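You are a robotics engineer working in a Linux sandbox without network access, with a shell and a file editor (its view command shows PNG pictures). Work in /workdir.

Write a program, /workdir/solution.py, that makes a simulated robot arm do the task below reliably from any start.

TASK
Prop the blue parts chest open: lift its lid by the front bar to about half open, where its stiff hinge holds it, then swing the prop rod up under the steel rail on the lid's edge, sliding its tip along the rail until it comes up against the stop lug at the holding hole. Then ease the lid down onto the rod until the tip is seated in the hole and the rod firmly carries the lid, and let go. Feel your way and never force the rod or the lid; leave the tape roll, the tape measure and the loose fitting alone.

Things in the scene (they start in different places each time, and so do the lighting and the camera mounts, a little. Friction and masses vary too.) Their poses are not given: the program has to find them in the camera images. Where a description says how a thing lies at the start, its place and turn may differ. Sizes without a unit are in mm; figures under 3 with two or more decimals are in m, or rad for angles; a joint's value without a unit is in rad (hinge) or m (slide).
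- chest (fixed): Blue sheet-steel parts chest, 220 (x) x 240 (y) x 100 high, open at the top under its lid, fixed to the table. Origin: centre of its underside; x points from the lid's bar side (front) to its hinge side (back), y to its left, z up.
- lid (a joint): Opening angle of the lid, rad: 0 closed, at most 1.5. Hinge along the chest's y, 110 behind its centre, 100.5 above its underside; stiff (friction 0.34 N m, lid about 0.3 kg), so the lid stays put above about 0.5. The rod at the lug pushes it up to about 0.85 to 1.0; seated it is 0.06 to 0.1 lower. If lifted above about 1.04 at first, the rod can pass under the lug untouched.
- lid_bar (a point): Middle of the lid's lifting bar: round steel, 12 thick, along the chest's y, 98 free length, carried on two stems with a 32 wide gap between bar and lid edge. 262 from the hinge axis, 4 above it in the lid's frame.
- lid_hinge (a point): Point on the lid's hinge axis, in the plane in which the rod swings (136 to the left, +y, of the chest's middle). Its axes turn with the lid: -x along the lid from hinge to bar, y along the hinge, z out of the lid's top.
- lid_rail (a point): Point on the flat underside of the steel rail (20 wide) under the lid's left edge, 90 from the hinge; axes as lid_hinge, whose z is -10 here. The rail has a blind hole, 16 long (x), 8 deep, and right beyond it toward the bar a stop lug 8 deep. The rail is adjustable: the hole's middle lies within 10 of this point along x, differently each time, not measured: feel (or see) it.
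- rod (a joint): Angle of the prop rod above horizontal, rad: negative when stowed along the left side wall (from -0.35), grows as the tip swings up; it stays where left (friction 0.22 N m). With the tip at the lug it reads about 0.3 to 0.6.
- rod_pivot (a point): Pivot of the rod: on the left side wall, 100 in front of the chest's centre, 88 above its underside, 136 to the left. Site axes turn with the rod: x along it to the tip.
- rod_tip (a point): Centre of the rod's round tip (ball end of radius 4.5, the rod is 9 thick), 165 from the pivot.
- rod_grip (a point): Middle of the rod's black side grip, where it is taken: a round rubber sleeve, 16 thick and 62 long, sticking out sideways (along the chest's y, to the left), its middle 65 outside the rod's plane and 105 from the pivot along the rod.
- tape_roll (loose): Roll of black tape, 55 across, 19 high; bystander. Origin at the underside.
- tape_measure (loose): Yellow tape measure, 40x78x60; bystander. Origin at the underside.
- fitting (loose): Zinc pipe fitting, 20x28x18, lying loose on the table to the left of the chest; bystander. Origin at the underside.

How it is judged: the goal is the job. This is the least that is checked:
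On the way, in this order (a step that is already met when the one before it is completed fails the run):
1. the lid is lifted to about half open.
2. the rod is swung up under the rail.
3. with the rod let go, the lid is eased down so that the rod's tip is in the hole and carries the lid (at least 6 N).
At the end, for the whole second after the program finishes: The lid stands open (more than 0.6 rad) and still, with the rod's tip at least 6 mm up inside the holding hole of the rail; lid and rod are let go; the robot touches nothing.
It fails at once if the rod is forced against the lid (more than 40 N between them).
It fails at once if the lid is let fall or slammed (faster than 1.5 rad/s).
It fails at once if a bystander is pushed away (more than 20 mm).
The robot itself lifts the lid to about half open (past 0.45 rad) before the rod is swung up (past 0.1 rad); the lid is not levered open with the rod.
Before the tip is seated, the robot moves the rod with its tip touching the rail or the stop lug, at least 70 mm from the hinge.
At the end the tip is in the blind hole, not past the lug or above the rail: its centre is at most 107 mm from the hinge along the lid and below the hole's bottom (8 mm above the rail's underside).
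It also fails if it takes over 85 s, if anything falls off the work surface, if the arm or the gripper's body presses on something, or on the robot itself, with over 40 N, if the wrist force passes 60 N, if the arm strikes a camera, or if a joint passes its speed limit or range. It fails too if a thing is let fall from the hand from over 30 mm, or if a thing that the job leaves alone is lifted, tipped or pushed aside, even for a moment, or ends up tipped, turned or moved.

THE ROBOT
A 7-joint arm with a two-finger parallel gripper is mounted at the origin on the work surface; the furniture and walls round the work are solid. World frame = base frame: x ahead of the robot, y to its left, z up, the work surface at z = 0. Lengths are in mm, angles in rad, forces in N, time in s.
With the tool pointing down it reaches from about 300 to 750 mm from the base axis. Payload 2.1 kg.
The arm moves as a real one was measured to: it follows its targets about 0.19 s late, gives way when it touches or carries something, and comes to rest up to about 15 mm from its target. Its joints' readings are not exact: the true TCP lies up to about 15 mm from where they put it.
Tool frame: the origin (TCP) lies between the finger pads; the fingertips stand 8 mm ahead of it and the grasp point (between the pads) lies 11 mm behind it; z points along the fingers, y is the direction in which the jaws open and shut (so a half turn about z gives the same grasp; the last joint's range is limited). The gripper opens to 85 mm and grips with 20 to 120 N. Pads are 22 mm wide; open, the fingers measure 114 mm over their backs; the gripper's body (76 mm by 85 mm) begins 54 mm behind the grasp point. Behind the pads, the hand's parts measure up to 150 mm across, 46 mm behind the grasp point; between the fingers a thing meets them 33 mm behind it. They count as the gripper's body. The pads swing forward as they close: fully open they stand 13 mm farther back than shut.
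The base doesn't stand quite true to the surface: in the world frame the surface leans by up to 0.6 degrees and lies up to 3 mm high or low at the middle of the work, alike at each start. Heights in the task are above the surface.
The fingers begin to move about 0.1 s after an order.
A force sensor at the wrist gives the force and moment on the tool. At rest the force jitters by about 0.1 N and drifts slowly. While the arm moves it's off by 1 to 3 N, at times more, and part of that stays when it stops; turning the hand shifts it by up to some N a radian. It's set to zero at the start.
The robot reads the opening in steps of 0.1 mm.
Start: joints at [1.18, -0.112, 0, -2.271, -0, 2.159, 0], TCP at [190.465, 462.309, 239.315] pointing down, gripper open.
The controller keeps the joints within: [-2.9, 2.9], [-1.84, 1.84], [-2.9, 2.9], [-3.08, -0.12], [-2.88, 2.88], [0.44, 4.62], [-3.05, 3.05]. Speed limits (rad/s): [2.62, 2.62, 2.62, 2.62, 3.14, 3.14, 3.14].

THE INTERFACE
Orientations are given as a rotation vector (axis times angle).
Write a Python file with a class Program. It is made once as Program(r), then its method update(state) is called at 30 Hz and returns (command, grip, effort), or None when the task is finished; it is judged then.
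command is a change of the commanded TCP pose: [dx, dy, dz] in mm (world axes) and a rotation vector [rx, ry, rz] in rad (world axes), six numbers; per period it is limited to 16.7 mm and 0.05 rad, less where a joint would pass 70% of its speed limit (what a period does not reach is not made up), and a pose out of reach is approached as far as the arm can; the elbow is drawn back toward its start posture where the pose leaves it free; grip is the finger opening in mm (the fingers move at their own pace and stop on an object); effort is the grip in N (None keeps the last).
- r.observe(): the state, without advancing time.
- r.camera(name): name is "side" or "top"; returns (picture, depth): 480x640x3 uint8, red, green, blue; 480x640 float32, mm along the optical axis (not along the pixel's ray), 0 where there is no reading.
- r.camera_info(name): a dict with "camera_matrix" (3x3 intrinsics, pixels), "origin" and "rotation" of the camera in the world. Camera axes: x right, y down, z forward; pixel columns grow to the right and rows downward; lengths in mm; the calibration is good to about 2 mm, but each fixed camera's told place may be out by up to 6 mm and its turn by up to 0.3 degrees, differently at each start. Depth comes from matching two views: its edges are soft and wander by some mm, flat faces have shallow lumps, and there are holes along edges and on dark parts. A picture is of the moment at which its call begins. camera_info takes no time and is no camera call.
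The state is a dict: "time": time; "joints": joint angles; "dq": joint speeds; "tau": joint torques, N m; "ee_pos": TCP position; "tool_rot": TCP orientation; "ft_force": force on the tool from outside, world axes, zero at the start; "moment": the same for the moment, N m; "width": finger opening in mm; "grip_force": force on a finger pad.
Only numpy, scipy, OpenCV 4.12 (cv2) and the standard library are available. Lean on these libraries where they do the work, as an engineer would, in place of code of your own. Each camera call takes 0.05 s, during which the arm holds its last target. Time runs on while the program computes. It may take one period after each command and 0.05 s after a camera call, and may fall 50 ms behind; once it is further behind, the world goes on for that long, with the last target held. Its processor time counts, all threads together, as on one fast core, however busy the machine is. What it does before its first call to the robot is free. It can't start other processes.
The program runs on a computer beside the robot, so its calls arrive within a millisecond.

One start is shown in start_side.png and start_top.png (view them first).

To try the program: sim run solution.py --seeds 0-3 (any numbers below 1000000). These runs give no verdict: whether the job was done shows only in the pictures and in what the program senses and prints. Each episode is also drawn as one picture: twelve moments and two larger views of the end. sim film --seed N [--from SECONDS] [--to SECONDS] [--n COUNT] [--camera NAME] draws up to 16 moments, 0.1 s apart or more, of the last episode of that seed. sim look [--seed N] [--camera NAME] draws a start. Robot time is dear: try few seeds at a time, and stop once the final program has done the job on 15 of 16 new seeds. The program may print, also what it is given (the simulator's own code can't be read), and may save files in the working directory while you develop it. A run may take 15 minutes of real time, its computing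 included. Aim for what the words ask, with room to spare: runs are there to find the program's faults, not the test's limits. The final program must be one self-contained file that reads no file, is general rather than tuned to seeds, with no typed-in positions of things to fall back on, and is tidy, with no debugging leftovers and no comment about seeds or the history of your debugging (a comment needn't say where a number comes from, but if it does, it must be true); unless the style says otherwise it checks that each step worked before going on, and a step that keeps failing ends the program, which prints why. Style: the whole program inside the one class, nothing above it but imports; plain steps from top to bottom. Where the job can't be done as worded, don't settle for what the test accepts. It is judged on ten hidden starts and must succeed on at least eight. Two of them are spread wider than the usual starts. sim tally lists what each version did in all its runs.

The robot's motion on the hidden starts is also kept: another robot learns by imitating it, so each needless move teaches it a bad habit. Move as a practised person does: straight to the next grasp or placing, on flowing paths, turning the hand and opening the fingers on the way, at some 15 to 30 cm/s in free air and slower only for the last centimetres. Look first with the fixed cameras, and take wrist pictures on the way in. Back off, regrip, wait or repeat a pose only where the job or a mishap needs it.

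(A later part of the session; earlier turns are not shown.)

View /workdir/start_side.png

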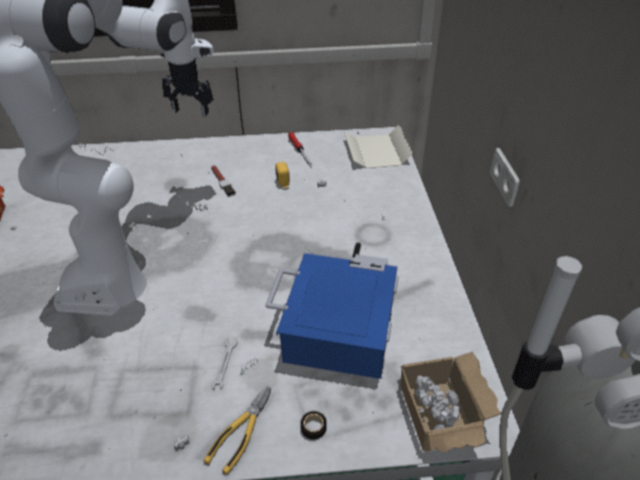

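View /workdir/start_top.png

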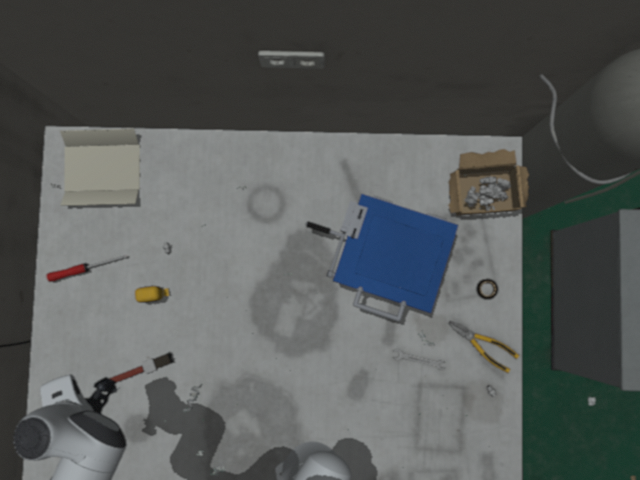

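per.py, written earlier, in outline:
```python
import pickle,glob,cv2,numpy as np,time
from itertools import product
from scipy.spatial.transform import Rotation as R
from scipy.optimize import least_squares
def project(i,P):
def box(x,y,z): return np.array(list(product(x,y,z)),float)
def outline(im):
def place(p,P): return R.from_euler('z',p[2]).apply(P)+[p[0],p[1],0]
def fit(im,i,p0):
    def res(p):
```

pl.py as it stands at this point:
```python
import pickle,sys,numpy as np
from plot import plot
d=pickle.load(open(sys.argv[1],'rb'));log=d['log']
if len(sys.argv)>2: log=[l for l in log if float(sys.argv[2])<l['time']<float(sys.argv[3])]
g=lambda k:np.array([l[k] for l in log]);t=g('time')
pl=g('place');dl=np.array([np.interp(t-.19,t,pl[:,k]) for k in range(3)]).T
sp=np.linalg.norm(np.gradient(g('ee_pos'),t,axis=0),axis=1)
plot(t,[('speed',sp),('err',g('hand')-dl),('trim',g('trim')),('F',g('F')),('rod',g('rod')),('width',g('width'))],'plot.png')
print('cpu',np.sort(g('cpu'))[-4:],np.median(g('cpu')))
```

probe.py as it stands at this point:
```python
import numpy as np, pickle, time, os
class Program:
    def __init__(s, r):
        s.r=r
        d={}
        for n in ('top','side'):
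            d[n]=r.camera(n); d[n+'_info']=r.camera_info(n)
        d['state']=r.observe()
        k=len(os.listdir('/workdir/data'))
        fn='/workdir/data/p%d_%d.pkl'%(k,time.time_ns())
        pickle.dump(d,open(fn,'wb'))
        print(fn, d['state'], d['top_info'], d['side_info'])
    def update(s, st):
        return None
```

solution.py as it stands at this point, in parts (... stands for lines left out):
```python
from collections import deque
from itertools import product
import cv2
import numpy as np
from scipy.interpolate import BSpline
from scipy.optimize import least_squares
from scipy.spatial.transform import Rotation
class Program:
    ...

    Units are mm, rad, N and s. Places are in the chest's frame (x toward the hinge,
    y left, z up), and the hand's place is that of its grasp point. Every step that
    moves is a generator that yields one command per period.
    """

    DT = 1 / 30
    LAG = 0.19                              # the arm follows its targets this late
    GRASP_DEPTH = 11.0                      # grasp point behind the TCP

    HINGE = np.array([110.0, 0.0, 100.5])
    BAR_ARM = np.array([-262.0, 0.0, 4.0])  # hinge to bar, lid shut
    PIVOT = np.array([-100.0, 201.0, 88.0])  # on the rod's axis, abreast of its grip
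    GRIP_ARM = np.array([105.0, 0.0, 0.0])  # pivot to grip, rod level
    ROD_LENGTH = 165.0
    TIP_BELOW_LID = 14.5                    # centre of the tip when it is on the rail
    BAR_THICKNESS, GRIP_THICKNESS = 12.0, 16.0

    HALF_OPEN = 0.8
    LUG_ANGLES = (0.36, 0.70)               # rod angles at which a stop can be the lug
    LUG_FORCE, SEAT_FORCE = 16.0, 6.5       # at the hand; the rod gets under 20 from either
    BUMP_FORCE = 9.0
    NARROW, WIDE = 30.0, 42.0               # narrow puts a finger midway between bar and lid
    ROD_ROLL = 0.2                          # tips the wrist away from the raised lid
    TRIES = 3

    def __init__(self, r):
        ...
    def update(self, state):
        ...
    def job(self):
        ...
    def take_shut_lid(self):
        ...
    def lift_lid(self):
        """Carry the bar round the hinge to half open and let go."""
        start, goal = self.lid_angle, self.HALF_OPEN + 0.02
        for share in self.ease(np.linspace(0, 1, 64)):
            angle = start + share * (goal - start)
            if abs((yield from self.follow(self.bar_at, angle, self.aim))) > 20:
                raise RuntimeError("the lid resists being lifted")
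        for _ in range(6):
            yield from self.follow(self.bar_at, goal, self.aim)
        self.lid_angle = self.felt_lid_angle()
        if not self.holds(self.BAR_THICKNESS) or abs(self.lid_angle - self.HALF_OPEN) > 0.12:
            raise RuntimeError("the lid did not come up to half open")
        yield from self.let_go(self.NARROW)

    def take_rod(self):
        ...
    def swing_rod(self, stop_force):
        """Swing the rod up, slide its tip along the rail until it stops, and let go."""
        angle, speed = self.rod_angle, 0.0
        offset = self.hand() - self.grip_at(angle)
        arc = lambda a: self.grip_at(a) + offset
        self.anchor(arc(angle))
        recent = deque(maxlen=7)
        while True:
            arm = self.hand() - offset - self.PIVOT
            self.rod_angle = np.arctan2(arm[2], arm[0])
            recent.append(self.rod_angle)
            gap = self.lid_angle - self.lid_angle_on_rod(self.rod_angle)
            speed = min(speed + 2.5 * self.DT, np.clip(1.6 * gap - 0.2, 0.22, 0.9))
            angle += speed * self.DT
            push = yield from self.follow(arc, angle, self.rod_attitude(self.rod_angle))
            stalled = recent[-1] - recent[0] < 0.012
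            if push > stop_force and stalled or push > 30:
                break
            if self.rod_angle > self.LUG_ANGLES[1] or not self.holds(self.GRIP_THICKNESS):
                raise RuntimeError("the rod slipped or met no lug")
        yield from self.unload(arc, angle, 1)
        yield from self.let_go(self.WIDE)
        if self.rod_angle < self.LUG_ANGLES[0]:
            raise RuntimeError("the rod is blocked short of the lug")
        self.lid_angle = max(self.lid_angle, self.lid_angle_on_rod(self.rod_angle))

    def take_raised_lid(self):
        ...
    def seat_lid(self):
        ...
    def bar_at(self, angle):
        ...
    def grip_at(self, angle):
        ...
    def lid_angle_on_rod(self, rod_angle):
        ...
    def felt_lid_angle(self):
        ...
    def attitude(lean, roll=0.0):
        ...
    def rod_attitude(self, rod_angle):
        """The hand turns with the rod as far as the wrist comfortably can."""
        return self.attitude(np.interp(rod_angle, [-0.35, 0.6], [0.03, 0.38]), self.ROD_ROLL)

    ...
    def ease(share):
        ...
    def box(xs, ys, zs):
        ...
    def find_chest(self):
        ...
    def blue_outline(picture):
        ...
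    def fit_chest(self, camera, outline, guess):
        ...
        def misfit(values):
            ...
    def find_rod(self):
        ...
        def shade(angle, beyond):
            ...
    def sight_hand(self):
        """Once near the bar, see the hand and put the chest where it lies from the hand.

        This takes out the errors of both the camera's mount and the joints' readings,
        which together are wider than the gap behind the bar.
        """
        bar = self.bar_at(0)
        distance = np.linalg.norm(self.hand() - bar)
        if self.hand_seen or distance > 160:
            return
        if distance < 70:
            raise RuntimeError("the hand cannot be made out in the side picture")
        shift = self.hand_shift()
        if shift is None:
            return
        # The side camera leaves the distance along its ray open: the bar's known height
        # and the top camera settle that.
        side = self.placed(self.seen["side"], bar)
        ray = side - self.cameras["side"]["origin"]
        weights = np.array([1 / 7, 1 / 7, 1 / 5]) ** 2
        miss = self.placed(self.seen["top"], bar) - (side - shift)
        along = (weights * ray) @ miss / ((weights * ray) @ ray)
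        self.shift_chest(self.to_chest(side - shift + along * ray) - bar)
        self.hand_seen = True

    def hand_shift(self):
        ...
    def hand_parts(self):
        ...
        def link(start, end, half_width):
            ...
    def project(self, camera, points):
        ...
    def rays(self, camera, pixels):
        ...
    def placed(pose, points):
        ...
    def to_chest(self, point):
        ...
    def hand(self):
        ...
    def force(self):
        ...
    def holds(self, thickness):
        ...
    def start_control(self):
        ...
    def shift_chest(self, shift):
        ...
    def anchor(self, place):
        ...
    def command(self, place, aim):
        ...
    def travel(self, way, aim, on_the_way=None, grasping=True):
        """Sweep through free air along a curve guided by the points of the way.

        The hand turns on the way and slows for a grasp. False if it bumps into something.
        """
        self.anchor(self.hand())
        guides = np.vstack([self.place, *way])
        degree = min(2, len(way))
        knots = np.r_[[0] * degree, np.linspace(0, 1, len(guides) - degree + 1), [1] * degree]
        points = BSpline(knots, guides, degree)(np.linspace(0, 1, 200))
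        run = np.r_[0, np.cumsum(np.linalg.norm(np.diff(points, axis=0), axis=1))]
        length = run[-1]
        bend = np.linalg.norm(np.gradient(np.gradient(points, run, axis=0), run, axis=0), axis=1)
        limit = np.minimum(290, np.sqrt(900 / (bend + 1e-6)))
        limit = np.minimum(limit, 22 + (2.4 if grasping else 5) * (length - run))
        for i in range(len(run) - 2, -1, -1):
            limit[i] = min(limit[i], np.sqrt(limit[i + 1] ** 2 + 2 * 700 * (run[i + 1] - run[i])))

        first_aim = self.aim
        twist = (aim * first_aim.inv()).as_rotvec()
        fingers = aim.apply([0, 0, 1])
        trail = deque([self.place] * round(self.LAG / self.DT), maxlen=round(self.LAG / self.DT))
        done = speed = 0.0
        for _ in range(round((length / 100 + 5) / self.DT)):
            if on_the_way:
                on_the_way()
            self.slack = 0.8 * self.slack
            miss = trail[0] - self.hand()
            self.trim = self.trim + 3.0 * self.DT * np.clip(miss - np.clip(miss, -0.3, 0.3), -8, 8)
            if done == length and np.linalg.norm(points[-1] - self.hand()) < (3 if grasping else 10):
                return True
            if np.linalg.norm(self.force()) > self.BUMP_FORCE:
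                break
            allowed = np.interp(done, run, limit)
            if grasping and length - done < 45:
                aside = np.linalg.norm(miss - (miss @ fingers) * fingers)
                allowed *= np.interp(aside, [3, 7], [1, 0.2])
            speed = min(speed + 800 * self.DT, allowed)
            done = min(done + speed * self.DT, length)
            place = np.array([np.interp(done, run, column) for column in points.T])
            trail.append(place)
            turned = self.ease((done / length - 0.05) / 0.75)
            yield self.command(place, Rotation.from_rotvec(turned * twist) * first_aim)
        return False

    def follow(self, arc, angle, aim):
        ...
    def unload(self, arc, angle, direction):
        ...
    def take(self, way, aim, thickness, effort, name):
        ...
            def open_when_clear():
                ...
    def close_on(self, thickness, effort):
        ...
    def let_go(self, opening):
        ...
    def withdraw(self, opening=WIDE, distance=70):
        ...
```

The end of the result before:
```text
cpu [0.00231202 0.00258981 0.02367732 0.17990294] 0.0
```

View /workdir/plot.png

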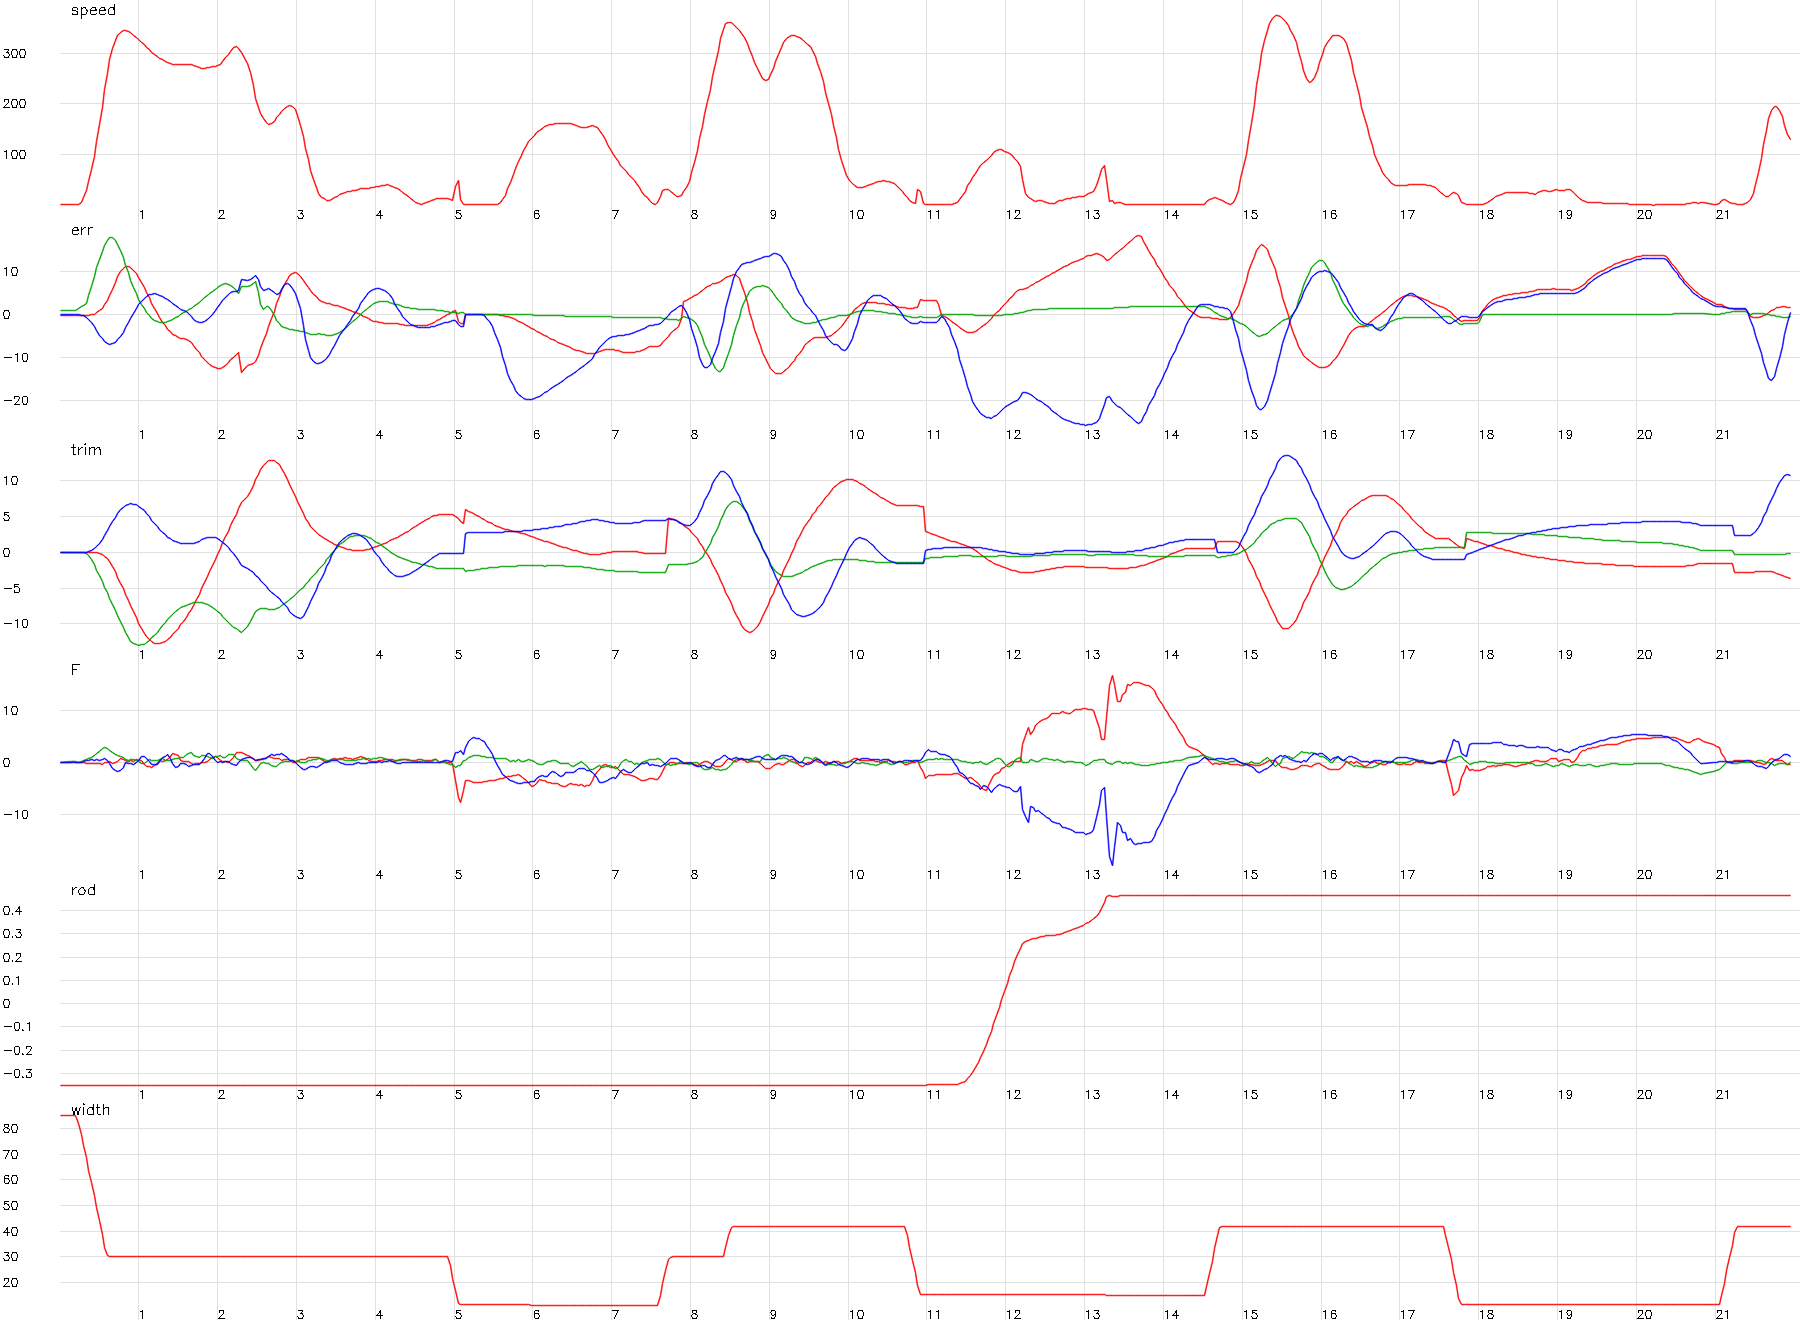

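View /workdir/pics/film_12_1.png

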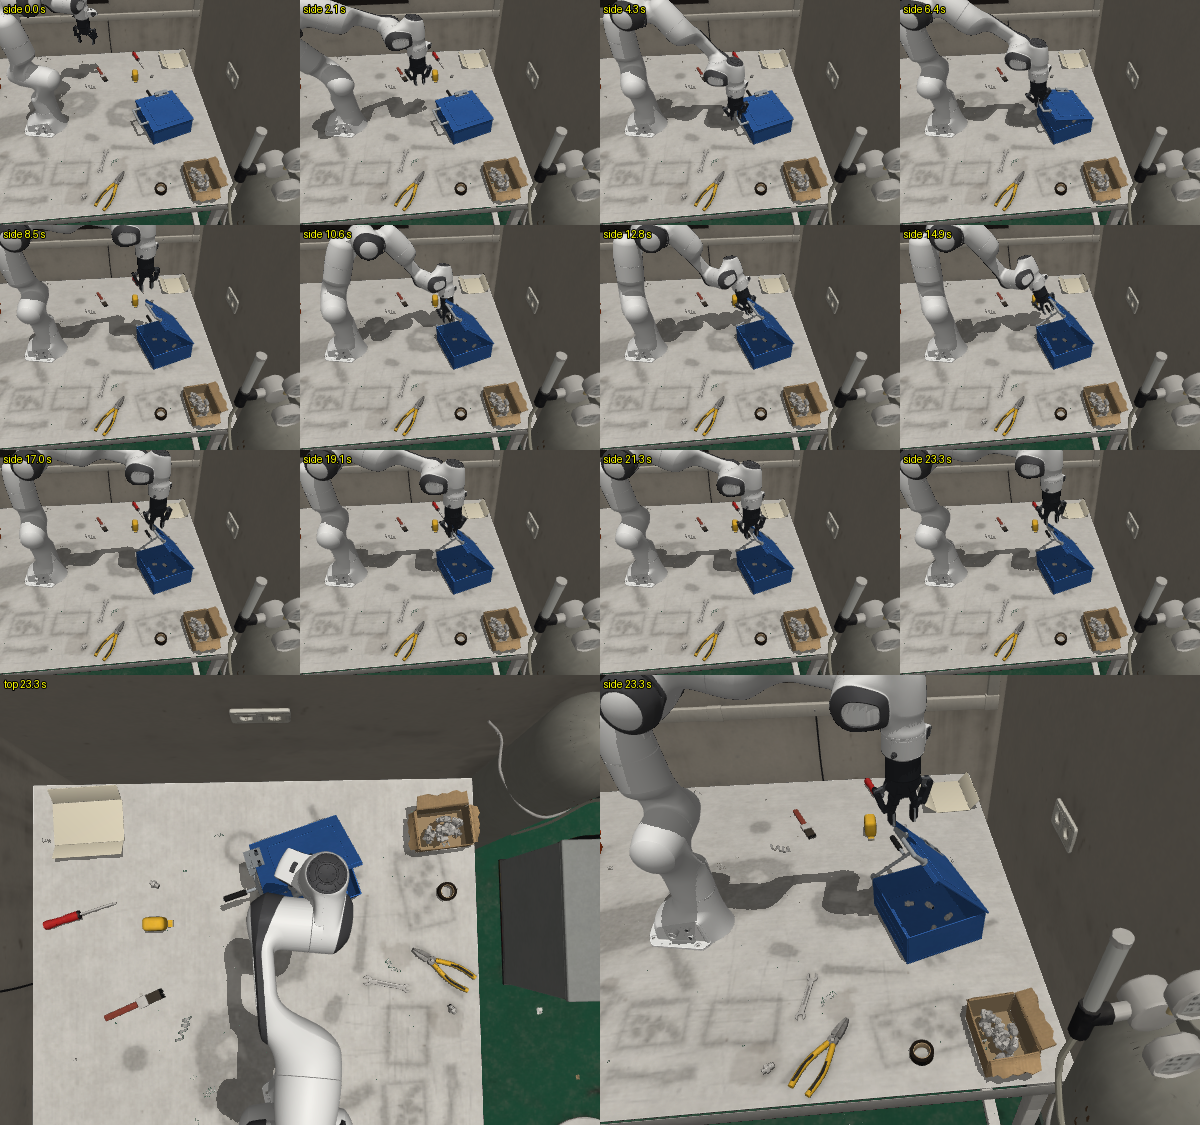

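```bash
cd /workdir; python3 - <<'E'
s=open('solution.py').read()
def rep(a,b):
    global s
    assert s.count(a)==1,a
    s=s.replace(a,b)
rep("LAG = 0.19                              # the arm follows its targets this late","LAG = 7                                 # periods by which the hand trails its target")
rep("HALF_OPEN = 0.8","HALF_OPEN = 0.82")
rep("(0.36, 0.70)","(0.38, 0.70)")
rep("16.0, 6.5 ","14.0, 6.5 ")
rep("self.HALF_OPEN + 0.02","self.HALF_OPEN + 0.03")
rep("""            speed = min(speed + 2.5 * self.DT, np.clip(1.6 * gap - 0.2, 0.22, 0.9))
            angle += speed * self.DT
            push = yield from self.follow(arc, angle, self.rod_attitude(self.rod_angle))
            stalled = recent[-1] - recent[0] < 0.012
            if push > stop_force and stalled or push > 30:
                break
""","""            speed = min(speed + 2.5 * self.DT, np.clip(1.4 * gap - 0.2, 0.16, 0.9))
            angle += speed * self.DT
            push = yield from self.follow(arc, angle, self.rod_attitude(angle))
            stalled = recent[-1] - recent[0] < 0.012
            if push > 30 or stalled and push > stop_force and self.rod_angle > self.LUG_ANGLES[0]:
                break
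""")
rep("""self.lid_angle_on_rod(self.rod_angle))

    def take_raised""","""self.lid_angle_on_rod(self.rod_angle - 0.07))

    def take_raised""")
rep("np.interp(rod_angle, [-0.35, 0.6], [0.03, 0.38])","np.interp(rod_angle, [-0.35, 0.25, 0.62], [0, 0.03, 0.4])")
rep("np.minimum(290,","np.minimum(270,")
rep("deque([self.place] * round(self.LAG / self.DT), maxlen=round(self.LAG / self.DT))","deque([self.place] * self.LAG, maxlen=self.LAG)")
rep("""            self.trim = self.trim + 3.0 * self.DT * np.clip(miss - np.clip(miss, -0.3, 0.3), -8, 8)
""","""            if grasping and length - done < 70:
                self.trim = self.trim + 2.5 * self.DT * np.clip(miss, -6, 6)
            else:
                self.trim = 0.95 * self.trim
""")
rep("(3 if grasping else 10)","(3.5 if grasping else 15)")
rep("np.interp(aside, [3, 7], [1, 0.2])","np.interp(aside, [4, 8], [1, 0.3])")
rep("distance > 160","distance > 145")
open('solution.py','w').write(s)
E
cat > chk.py <<'E'
# lid angle from the saved side pictures: overlap of the drawn lid with the blue mask
import pickle,sys,glob,os,numpy as np,cv2
from per import project,box,place
from scipy.spatial.transform import Rotation as R
rows=[]
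for f in sys.argv[1:]:
    d=pickle.load(open(f,'rb'));i=d['cams']['side'];p=d['seen']['side'];out=[];L=[]
    for pic in d['pics']:
        im=pic['side'][0];S=5;c=project(i,place(p,[20,0,190]));lo=(c-[75,75]).astype(int)
        z=cv2.resize(im[lo[1]:lo[1]+130,lo[0]:lo[0]+150],None,fx=S,fy=S,interpolation=cv2.INTER_CUBIC);F=z.astype('f4')
        m=np.clip((F[...,2]-F[...,0])/(F[...,2]+F[...,0]+10)/.3,0,1)
        def draw(a):
            T=np.zeros(m.shape,'u1')
            for P in(R.from_euler('y',a).apply(box((-224,0),(-124,124),(0,3)))+[110,0,100.5],box((-110,110),(-120,120),(0,100))):
                u=(project(i,place(p,P))-lo+.5)*S-.5;cv2.fillConvexPoly(T,cv2.convexHull((u*16).astype('i4')),1,shift=4)
            return T
        A=np.arange(.7,1.05,.003);sc=[((draw(a)-m)**2).sum() for a in A];a=A[np.argmin(sc)];out.append(a)
        z=(255*(z[...,::-1]/255)**.7).astype('u1');L.append(z[:450,100:700])
    print(f,np.round(out,3));rows.append(np.hstack(L[-3:]))
cv2.imwrite('v.png',np.vstack(rows[:4]))
E
python3 chk.py logs/*; mkdir -p old; mv logs/* old; cat solution.py hook.py > dev.py; sim run dev.py --seeds 1-4;python3 chk.py logs/*; python3 pl.py logs/601_-32.pkl
```

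View /workdir/plot.png

View /workdir/v.png

```text
logs/580_-3.pkl [0.919 0.853 0.859]
logs/601_-32.pkl [0.904 0.829 0.829]
seed 1: ran (22.32 s)
  peaks (forces smoothed over 0.04 s; joint_speed as a share of its limit): {'wrist_N': 22.84, 'joint_speed': 0.39}
  printed:
    chest [ 6.0193e+02 -3.2440e+01  3.2000e-01] [ 6.0926e+02 -4.3830e+01  3.0000e-01] rod -0.35
     0.00 take_shut_lid/travel             hand [-243.2  602.9  248.3] F [0. 0. 0.] w 85.3 lid 0.000 rod -0.350
    hand shift [-2.2 -0.4 -0.4] at [-167.   50.  238.]
    chest shift [ 5.  -2.7 -2.9]
     3.82 take_shut_lid/close_on           hand [-151.5   -2.3  106.9] F [0. 0. 0.] w 30.0 lid 0.000 rod -0.350
    chest shift [-1.9 -1.3 -0.9]
     4.15 lift_lid                         hand [-152.     0.   104.5] F [-3.8 -0.3  4.5] w 11.3 lid 0.000 rod -0.350
     6.48 lift_lid/let_go                  hand [-69.9  -0.8 295.6] F [-3.1  0.7 -0.2] w 11.2 lid 0.799 rod -0.350
     6.72 take_rod/take/travel             hand [-67.4  -1.4 298. ] F [-0.9 -0.5  0.5] w 29.0 lid 0.799 rod -0.350
     9.72 take_rod/take/close_on           hand [ -1.1 201.4  55.1] F [0. 0. 0.] w 42.0 lid 0.799 rod -0.350
    10.08 swing_rod                        hand [  1.8 200.6  52.4] F [-3.4  0.6  1.7] w 15.1 lid 0.799 rod -0.350
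    12.72 swing_rod/unload                 hand [ -3.3 203.4 134.8] F [ 12.5   0.1 -12.8] w 15.0 lid 0.799 rod 0.460
    13.38 swing_rod/let_go                 hand [ -3.1 203.5 134.1] F [ 3.4  0.1 -1.2] w 15.0 lid 0.799 rod 0.460
    13.75 take_raised_lid/take/travel      hand [ -3.4 203.  133.1] F [-0.2  0.3  0.1] w 38.3 lid 0.910 rod 0.460
    16.75 take_raised_lid/take/close_on    hand [-44.5  -1.2 310.7] F [0. 0. 0.] w 42.0 lid 0.910 rod 0.460
    17.15 seat_lid                         hand [-46.5  -1.5 309.7] F [-0.1  0.2 -0.2] w 11.2 lid 0.910 rod 0.460
    19.18 seat_lid/unload                  hand [-65.9  -1.4 293.5] F [ 4.5 -0.7  4.9] w 11.3 lid 0.820 rod 0.460
    19.82 seat_lid/let_go                  hand [-65.3  -1.3 294.1] F [ 4.3 -2.4 -0.5] w 11.2 lid 0.820 rod 0.460
    20.22 withdraw/travel                  hand [-65.8  -1.2 293.8] F [ 0.1 -0.1 -0.3] w 39.5 lid 0.820 rod 0.460
    Done: the lid rests on the rod at 0.82 rad.
    20.92                                  hand [-62.8  -1.8 352.5] F [-0.5 -0.7  0.2] w 42.0 lid 0.820 rod 0.460
    /workdir/logs/601_-32.pkl
seed 2: ran (22.45 s)
  peaks (forces smoothed over 0.04 s; joint_speed as a share of its limit): {'wrist_N': 18.07, 'joint_speed': 0.28}
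  printed:
    chest [ 5.8264e+02 -4.4580e+01 -2.4000e-01] [ 5.8024e+02 -3.6180e+01 -2.5000e-01] rod -0.30
     0.00 take_shut_lid/travel             hand [-501.   392.9  248.3] F [0. 0. 0.] w 85.3 lid 0.000 rod -0.300
    hand shift [-3.3  3.   4.6] at [-189.   32.  238.]
    chest shift [ 3.3 -3.2  0.3]
     3.48 take_shut_lid/close_on           hand [-150.3   -0.7  107.4] F [0. 0. 0.] w 30.0 lid 0.000 rod -0.300
    chest shift [ 0.7 -0.3 -0.2]
     3.82 lift_lid                         hand [-152.    -0.   104.5] F [-0.6 -0.3  0.3] w 11.2 lid 0.000 rod -0.300
     6.15 lift_lid/let_go                  hand [-68.1  -1.8 293.8] F [-3.6  0.2 -0.1] w 11.2 lid 0.808 rod -0.300
     6.38 take_rod/take/travel             hand [-65.3  -2.2 296.1] F [-0.2  0.1 -0.2] w 29.0 lid 0.808 rod -0.300
     9.35 take_rod/take/close_on           hand [  0.8 201.   60.2] F [0. 0. 0.] w 42.0 lid 0.808 rod -0.300
     9.72 swing_rod                        hand [  2.  201.   57.5] F [-1.2 -0.4  1.6] w 15.0 lid 0.808 rod -0.300
    12.98 swing_rod/unload                 hand [-11.1 203.8 144.4] F [ 12.6   2.9 -12.1] w 14.9 lid 0.808 rod 0.570
    13.68 swing_rod/let_go                 hand [-10.8 203.9 143.8] F [ 3.4  0.1 -0.6] w 14.9 lid 0.808 rod 0.570
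    14.05 take_raised_lid/take/travel      hand [-11.1 203.6 142.2] F [-0.2  0.1 -0.1] w 38.2 lid 0.952 rod 0.570
    16.95 take_raised_lid/take/close_on    hand [-41.4  -0.5 318.3] F [0. 0. 0.] w 42.0 lid 0.952 rod 0.570
    17.35 seat_lid                         hand [-41.4  -0.4 318.2] F [-1.3  0.2  0.6] w 11.2 lid 0.952 rod 0.570
    19.28 seat_lid/unload                  hand [-57.3  -0.  306. ] F [4.8 0.2 4.9] w 11.2 lid 0.863 rod 0.570
    19.95 seat_lid/let_go                  hand [-56.7  -0.  306.6] F [3.7 0.9 0. ] w 11.2 lid 0.863 rod 0.570
    20.35 withdraw/travel                  hand [-57.9   0.4 305.8] F [-0.1  0.4 -0.3] w 39.4 lid 0.863 rod 0.570
    Done: the lid rests on the rod at 0.86 rad.
    21.05                                  hand [-54.3   0.  364.8] F [0.3 1.1 1. ] w 42.0 lid 0.863 rod 0.570
    /workdir/logs/582_-44.pkl
seed 3: ran (22.88 s)
  peaks (forces smoothed over 0.04 s; joint_speed as a share of its limit): {'wrist_N': 19.09, 'joint_speed': 0.4}
  printed:
    chest [ 5.7090e+02 -1.9338e+02  8.0000e-02] [ 5.7417e+02 -1.8892e+02  7.0000e-02] rod -0.35
     0.00 take_shut_lid/travel             hand [-331.4  680.4  248.3] F [0. 0. 0.] w 85.3 lid 0.000 rod -0.350
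    hand shift [0. 0. 0.] at [-173.   55.  237.]
    chest shift [1.7 1.1 1.7]
     4.15 take_shut_lid/close_on           hand [-152.    -2.3  106.4] F [0. 0. 0.] w 30.0 lid 0.000 rod -0.350
    chest shift [-0.4 -1.5 -0.7]
     4.48 lift_lid                         hand [-152.     0.   104.5] F [-3.4  2.   5.7] w 11.2 lid 0.000 rod -0.350
     6.82 lift_lid/let_go                  hand [-70.8  -0.7 294.7] F [-2.9  0.9 -0.2] w 11.1 lid 0.794 rod -0.350
     7.05 take_rod/take/travel             hand [-68.3  -0.8 296.7] F [0.1 0.  0.1] w 29.0 lid 0.794 rod -0.350
    10.05 take_rod/take/close_on           hand [ -1.2 201.5  54.9] F [0. 0. 0.] w 42.0 lid 0.794 rod -0.350
    10.42 swing_rod                        hand [  2.8 200.9  52.5] F [-3.5  0.5  2.1] w 15.0 lid 0.794 rod -0.350
    13.32 swing_rod/unload                 hand [ -6.4 203.9 139.3] F [ 13.9  -1.1 -12.7] w 14.9 lid 0.794 rod 0.517
    13.95 swing_rod/let_go                 hand [ -6.1 203.9 138.7] F [ 2.7  1.  -1.1] w 14.9 lid 0.794 rod 0.517
    14.32 take_raised_lid/take/travel      hand [ -6.5 202.3 137.8] F [-0.  -0.   0.3] w 38.2 lid 0.937 rod 0.517
    17.32 take_raised_lid/take/close_on    hand [-38.9  -1.3 314.8] F [0. 0. 0.] w 42.0 lid 0.937 rod 0.517
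    17.72 seat_lid                         hand [-40.6  -1.6 313.3] F [-0.5  0.4  1.1] w 11.2 lid 0.937 rod 0.517
    19.78 seat_lid/unload                  hand [-60.9  -1.4 297.3] F [ 5.  -0.2  5.1] w 11.2 lid 0.845 rod 0.517
    20.38 seat_lid/let_go                  hand [-60.4  -1.3 297.8] F [ 4.3 -1.8 -0.4] w 11.2 lid 0.845 rod 0.517
    20.78 withdraw/travel                  hand [-61.2  -0.7 297.7] F [-0.6 -0.   0.5] w 39.4 lid 0.845 rod 0.517
    Done: the lid rests on the rod at 0.84 rad.
    21.48                                  hand [-58.6  -1.2 356.9] F [-0.1  0.8  1.4] w 42.0 lid 0.845 rod 0.517
    /workdir/logs/570_-193.pkl
seed 4: ran (22.58 s)
  peaks (forces smoothed over 0.04 s; joint_speed as a share of its limit): {'wrist_N': 22.4, 'joint_speed': 0.3}
  printed:
    chest [ 5.7818e+02 -1.3435e+02 -2.5000e-01] [ 5.8301e+02 -1.3690e+02 -2.5000e-01] rod -0.35
     0.00 take_shut_lid/travel             hand [-526.7  481.8  248.3] F [0. 0. 0.] w 85.3 lid 0.000 rod -0.350
    hand shift [-6.3  0.8  1.5] at [-190.   38.  238.]
    chest shift [ 8.8  0.1 -2. ]
     3.85 take_shut_lid/close_on           hand [-150.1   -1.3  106.7] F [0. 0. 0.] w 30.0 lid 0.000 rod -0.350
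    chest shift [ 2.  -0.6  0.2]
     4.18 lift_lid                         hand [-152.     0.   104.5] F [-0.6 -0.5  3.8] w 11.2 lid 0.000 rod -0.350
     6.52 lift_lid/let_go                  hand [-70.5  -1.4 294.6] F [-3.9  0.5 -0. ] w 11.2 lid 0.795 rod -0.350
     6.75 take_rod/take/travel             hand [-67.7  -2.1 296.7] F [-0.1 -0.2 -0.3] w 29.0 lid 0.795 rod -0.350
     9.75 take_rod/take/close_on           hand [ -0.7 201.3  54.8] F [0. 0. 0.] w 42.0 lid 0.795 rod -0.350
    10.12 swing_rod                        hand [  0.8 200.9  52.4] F [-2.1  0.1  1.4] w 15.1 lid 0.795 rod -0.350
    13.02 swing_rod/unload                 hand [ -5.6 203.9 136.2] F [ 12.7   2.  -13.3] w 14.9 lid 0.795 rod 0.478
    13.78 swing_rod/let_go                 hand [ -5.3 203.9 135.5] F [ 3.3  0.2 -0.9] w 14.9 lid 0.795 rod 0.478
    14.15 take_raised_lid/take/travel      hand [ -5.7 203.6 133.5] F [ 0.   0.4 -0.1] w 38.2 lid 0.920 rod 0.478
    16.98 take_raised_lid/take/close_on    hand [-47.1   0.7 313.7] F [0. 0. 0.] w 42.0 lid 0.920 rod 0.478
    17.38 seat_lid                         hand [-4.730e+01  3.000e-01  3.122e+02] F [-0.9  0.2  0.3] w 11.2 lid 0.920 rod 0.478
    19.42 seat_lid/unload                  hand [-65.4   0.6 297.2] F [ 4.5 -0.1  5.2] w 11.2 lid 0.822 rod 0.478
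    20.08 seat_lid/let_go                  hand [-64.8   0.6 297.9] F [ 4.2  0.1 -0.2] w 11.2 lid 0.822 rod 0.478
    20.48 withdraw/travel                  hand [-65.8   0.9 297.2] F [ 0.3  0.5 -0. ] w 39.4 lid 0.822 rod 0.478
    Done: the lid rests on the rod at 0.82 rad.
    21.18                                  hand [-62.4   0.8 356.2] F [-0.1  0.2  0.7] w 42.0 lid 0.822 rod 0.478
    /workdir/logs/578_-134.pkl
seed 1 drawn, picture: /workdir/pics/film_16_1.png
seed 2 drawn, picture: /workdir/pics/film_16_2.png
seed 3 drawn, picture: /workdir/pics/film_16_3.png
seed 4 drawn, picture: /workdir/pics/film_16_4.png
4 run
logs/570_-193.pkl [0.907 0.844 0.841]
logs/578_-134.pkl [0.892 0.823 0.829]
logs/582_-44.pkl [0.928 0.862 0.862]
logs/601_-32.pkl [0.904 0.832 0.829]
cpu [0.00176306 0.00217609 0.02710599 0.19580316] 0.0
```

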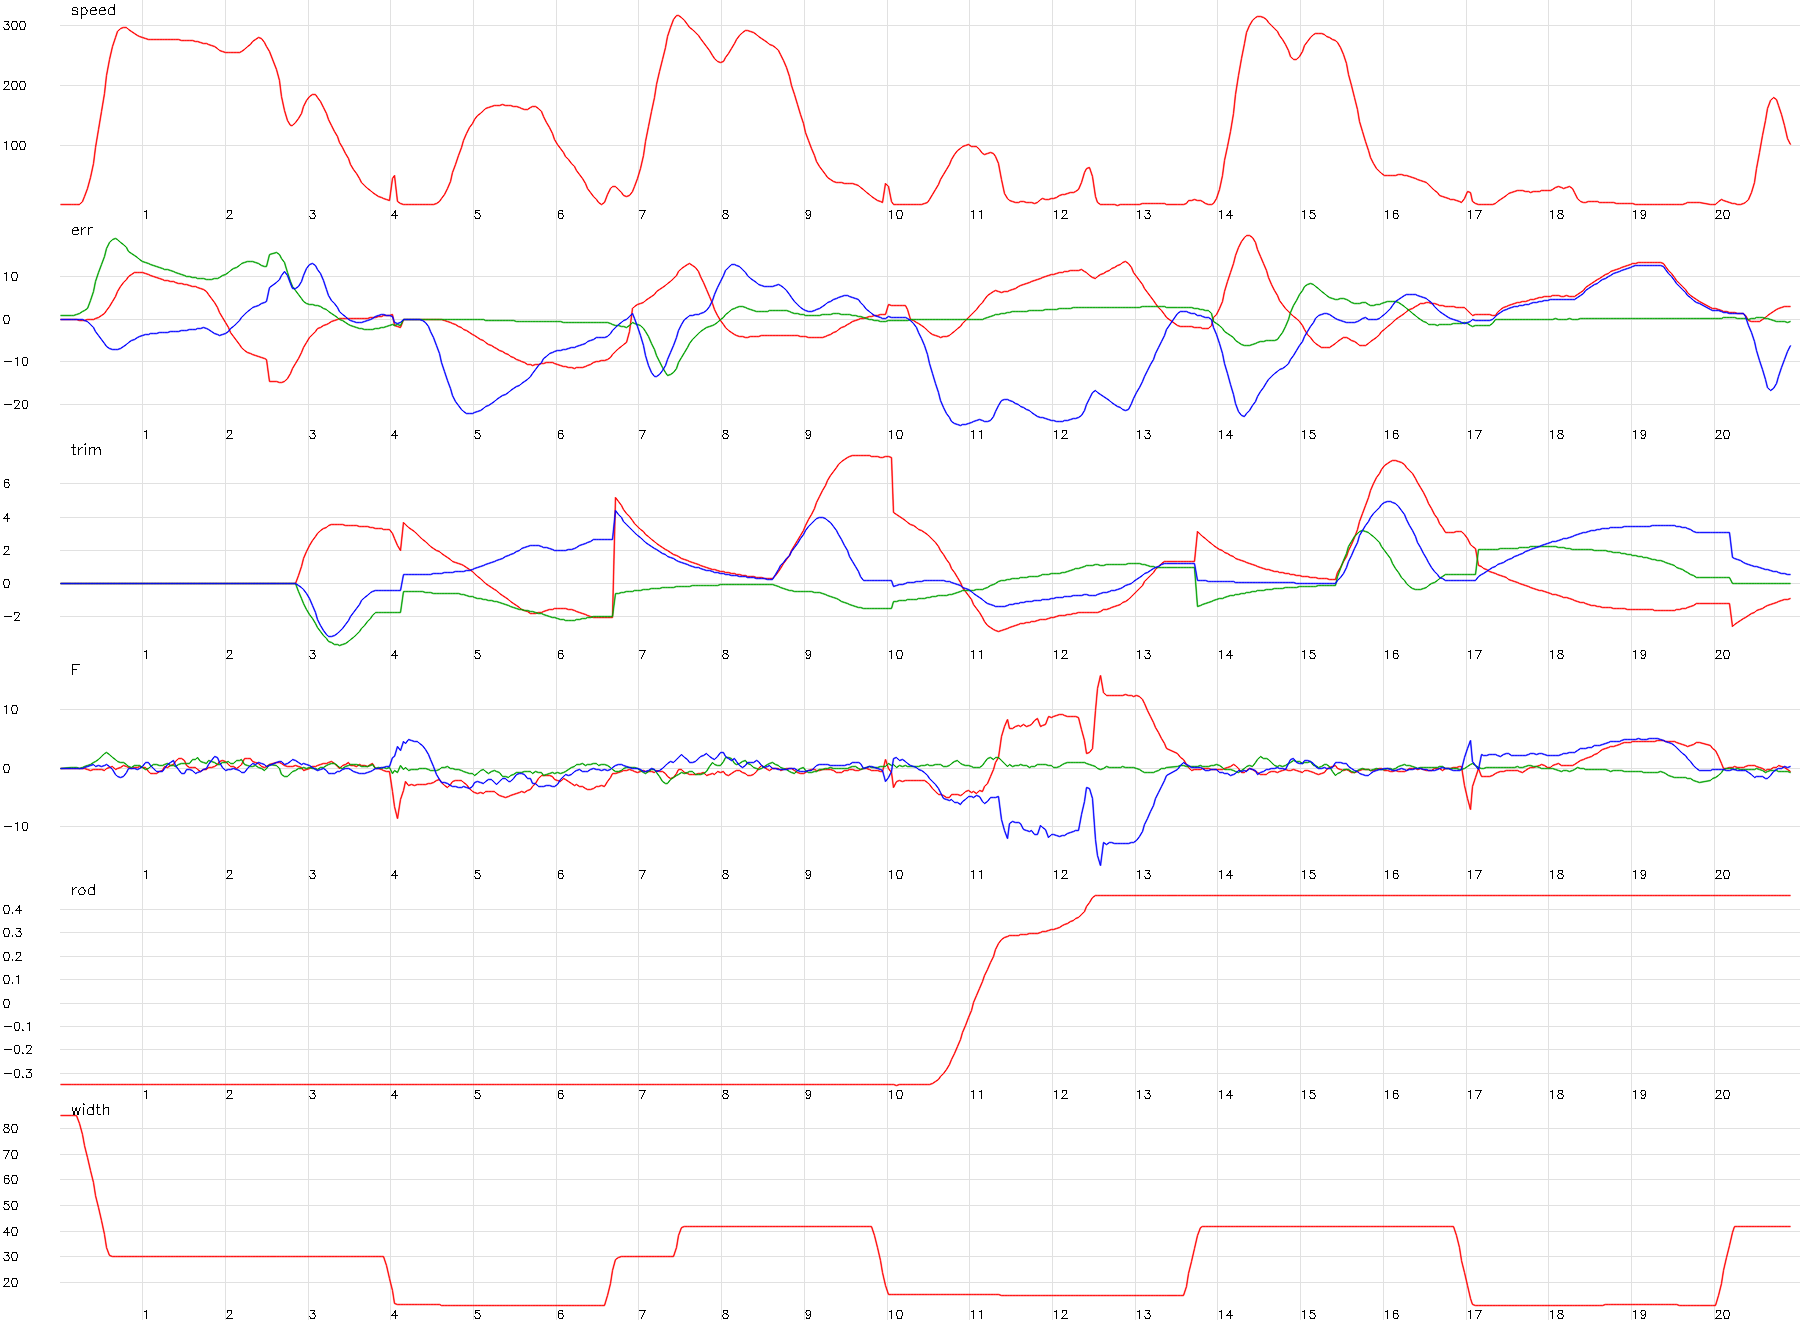

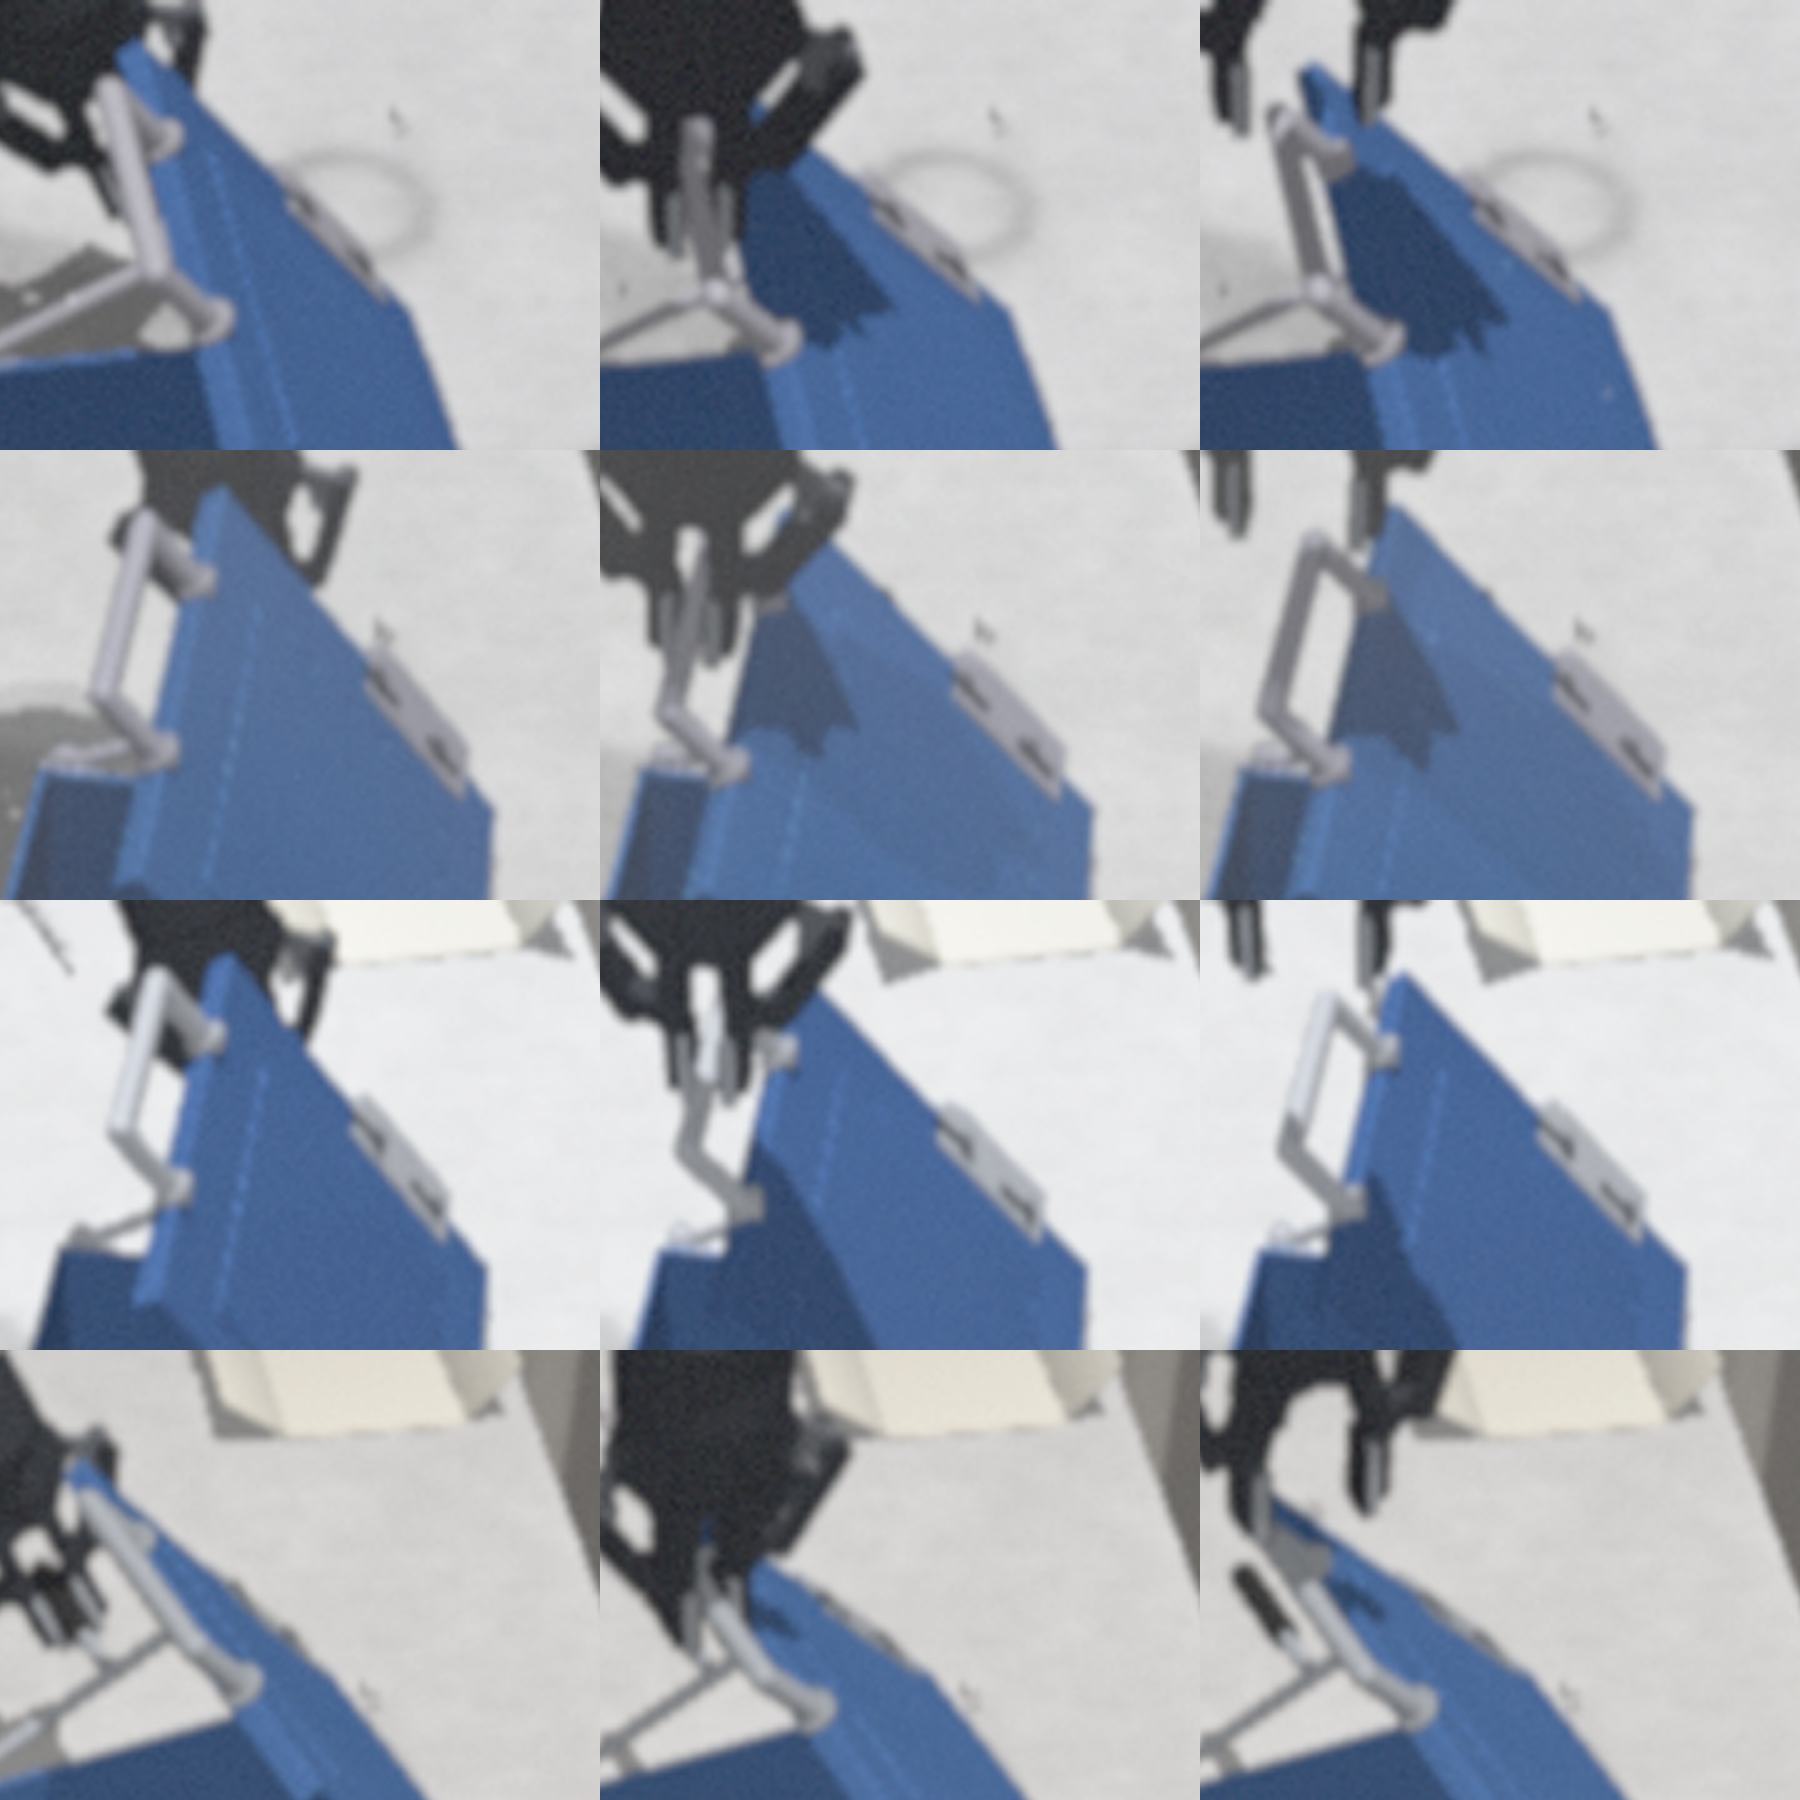

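```bash
cd /workdir; cat > touch_hook.py <<'E'


Base = Program
class Program(Base):
    def job(s):
        s.find_chest(); s.rod_angle=s.find_rod(); s.start_control(); s.hand_seen=False
        bar=s.bar_at(0); up=np.array([0,0,1.]); o0=s.origin.copy()
        yield from s.travel([bar+170*up,bar+70*up,bar+50*up],s.attitude(0),on_the_way=s.sight_hand)
        h2=s.hand_shift()
        yield from s.travel([[-75,0,155],[-75,0,137]],s.attitude(0))
        s.force_zero=np.mean(s.forces,0)
        while s.force()[2]<2.5: yield s.command(s.place-[0,0,.6],s.aim)
        print('yaw %.2f'%s.seen['top'][2],'touch z %.1f'%s.hand()[2],'origin z %.1f'%s.origin[2],'side-top',(s.seen['side']-s.seen['top']).round(1)[:2],'shift2',h2)
    def hand_shift(s):
        o=Base.hand_shift(s); print('shift',o); return o
E
cat solution.py touch_hook.py > touch.py; sim run touch.py --seeds 0-5 | grep -v -e peaks -e drawn -e printed; sed -i 's/print(fn.*/pass/' probe.py; sim run probe.py --seeds 6-29 | tail -1
```

```text
seed 0: ran (6.57 s)
    shift [-7.52237532  0.13291984  0.65666434]
    shift [-7.67667709  1.2747889   1.85218925]
    yaw -0.29 touch z 128.3 origin z 0.8 side-top [-7.9  2.8] shift2 [-7.67667709  1.2747889   1.85218925]
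seed 1: ran (6.9 s)
    shift [-2.17785195 -0.39348103 -0.41033158]
    shift [-2.26542395 -0.39126515 -0.43104894]
    yaw 0.32 touch z 132.1 origin z -2.9 side-top [  7.3 -11.4] shift2 [-2.26542395 -0.39126515 -0.43104894]
seed 2: ran (6.7 s)
    shift [-2.57071545  2.58272506  3.88715871]
    shift [-1.78991768  3.96159278  4.95275278]
    yaw -0.24 touch z 128.4 origin z 0.8 side-top [-2.4  8.4] shift2 [-1.78991768  3.96159278  4.95275278]
seed 3: ran (7.33 s)
    shift [0.03425833 0.43521385 0.49533097]
    shift [0.06764862 0.97430129 0.95604039]
    yaw 0.08 touch z 128.4 origin z 1.4 side-top [3.3 4.5] shift2 [0.06764862 0.97430129 0.95604039]
seed 4: ran (7.0 s)
    shift [-6.21343837  0.85892807  1.50736889]
    shift [-6.51263543  0.67755681  0.86081695]
    yaw -0.25 touch z 131.6 origin z -2.0 side-top [ 4.8 -2.6] shift2 [-6.51263543  0.67755681  0.86081695]
seed 5: ran (7.03 s)
    shift [-7.63338336  2.10096338  3.52665403]
    shift [-7.24759162  2.13039505  2.75522251]
    yaw -0.12 touch z 129.7 origin z -0.3 side-top [-0.5  5.4] shift2 [-7.24759162  2.13039505  2.75522251]
6 run
24 run
```

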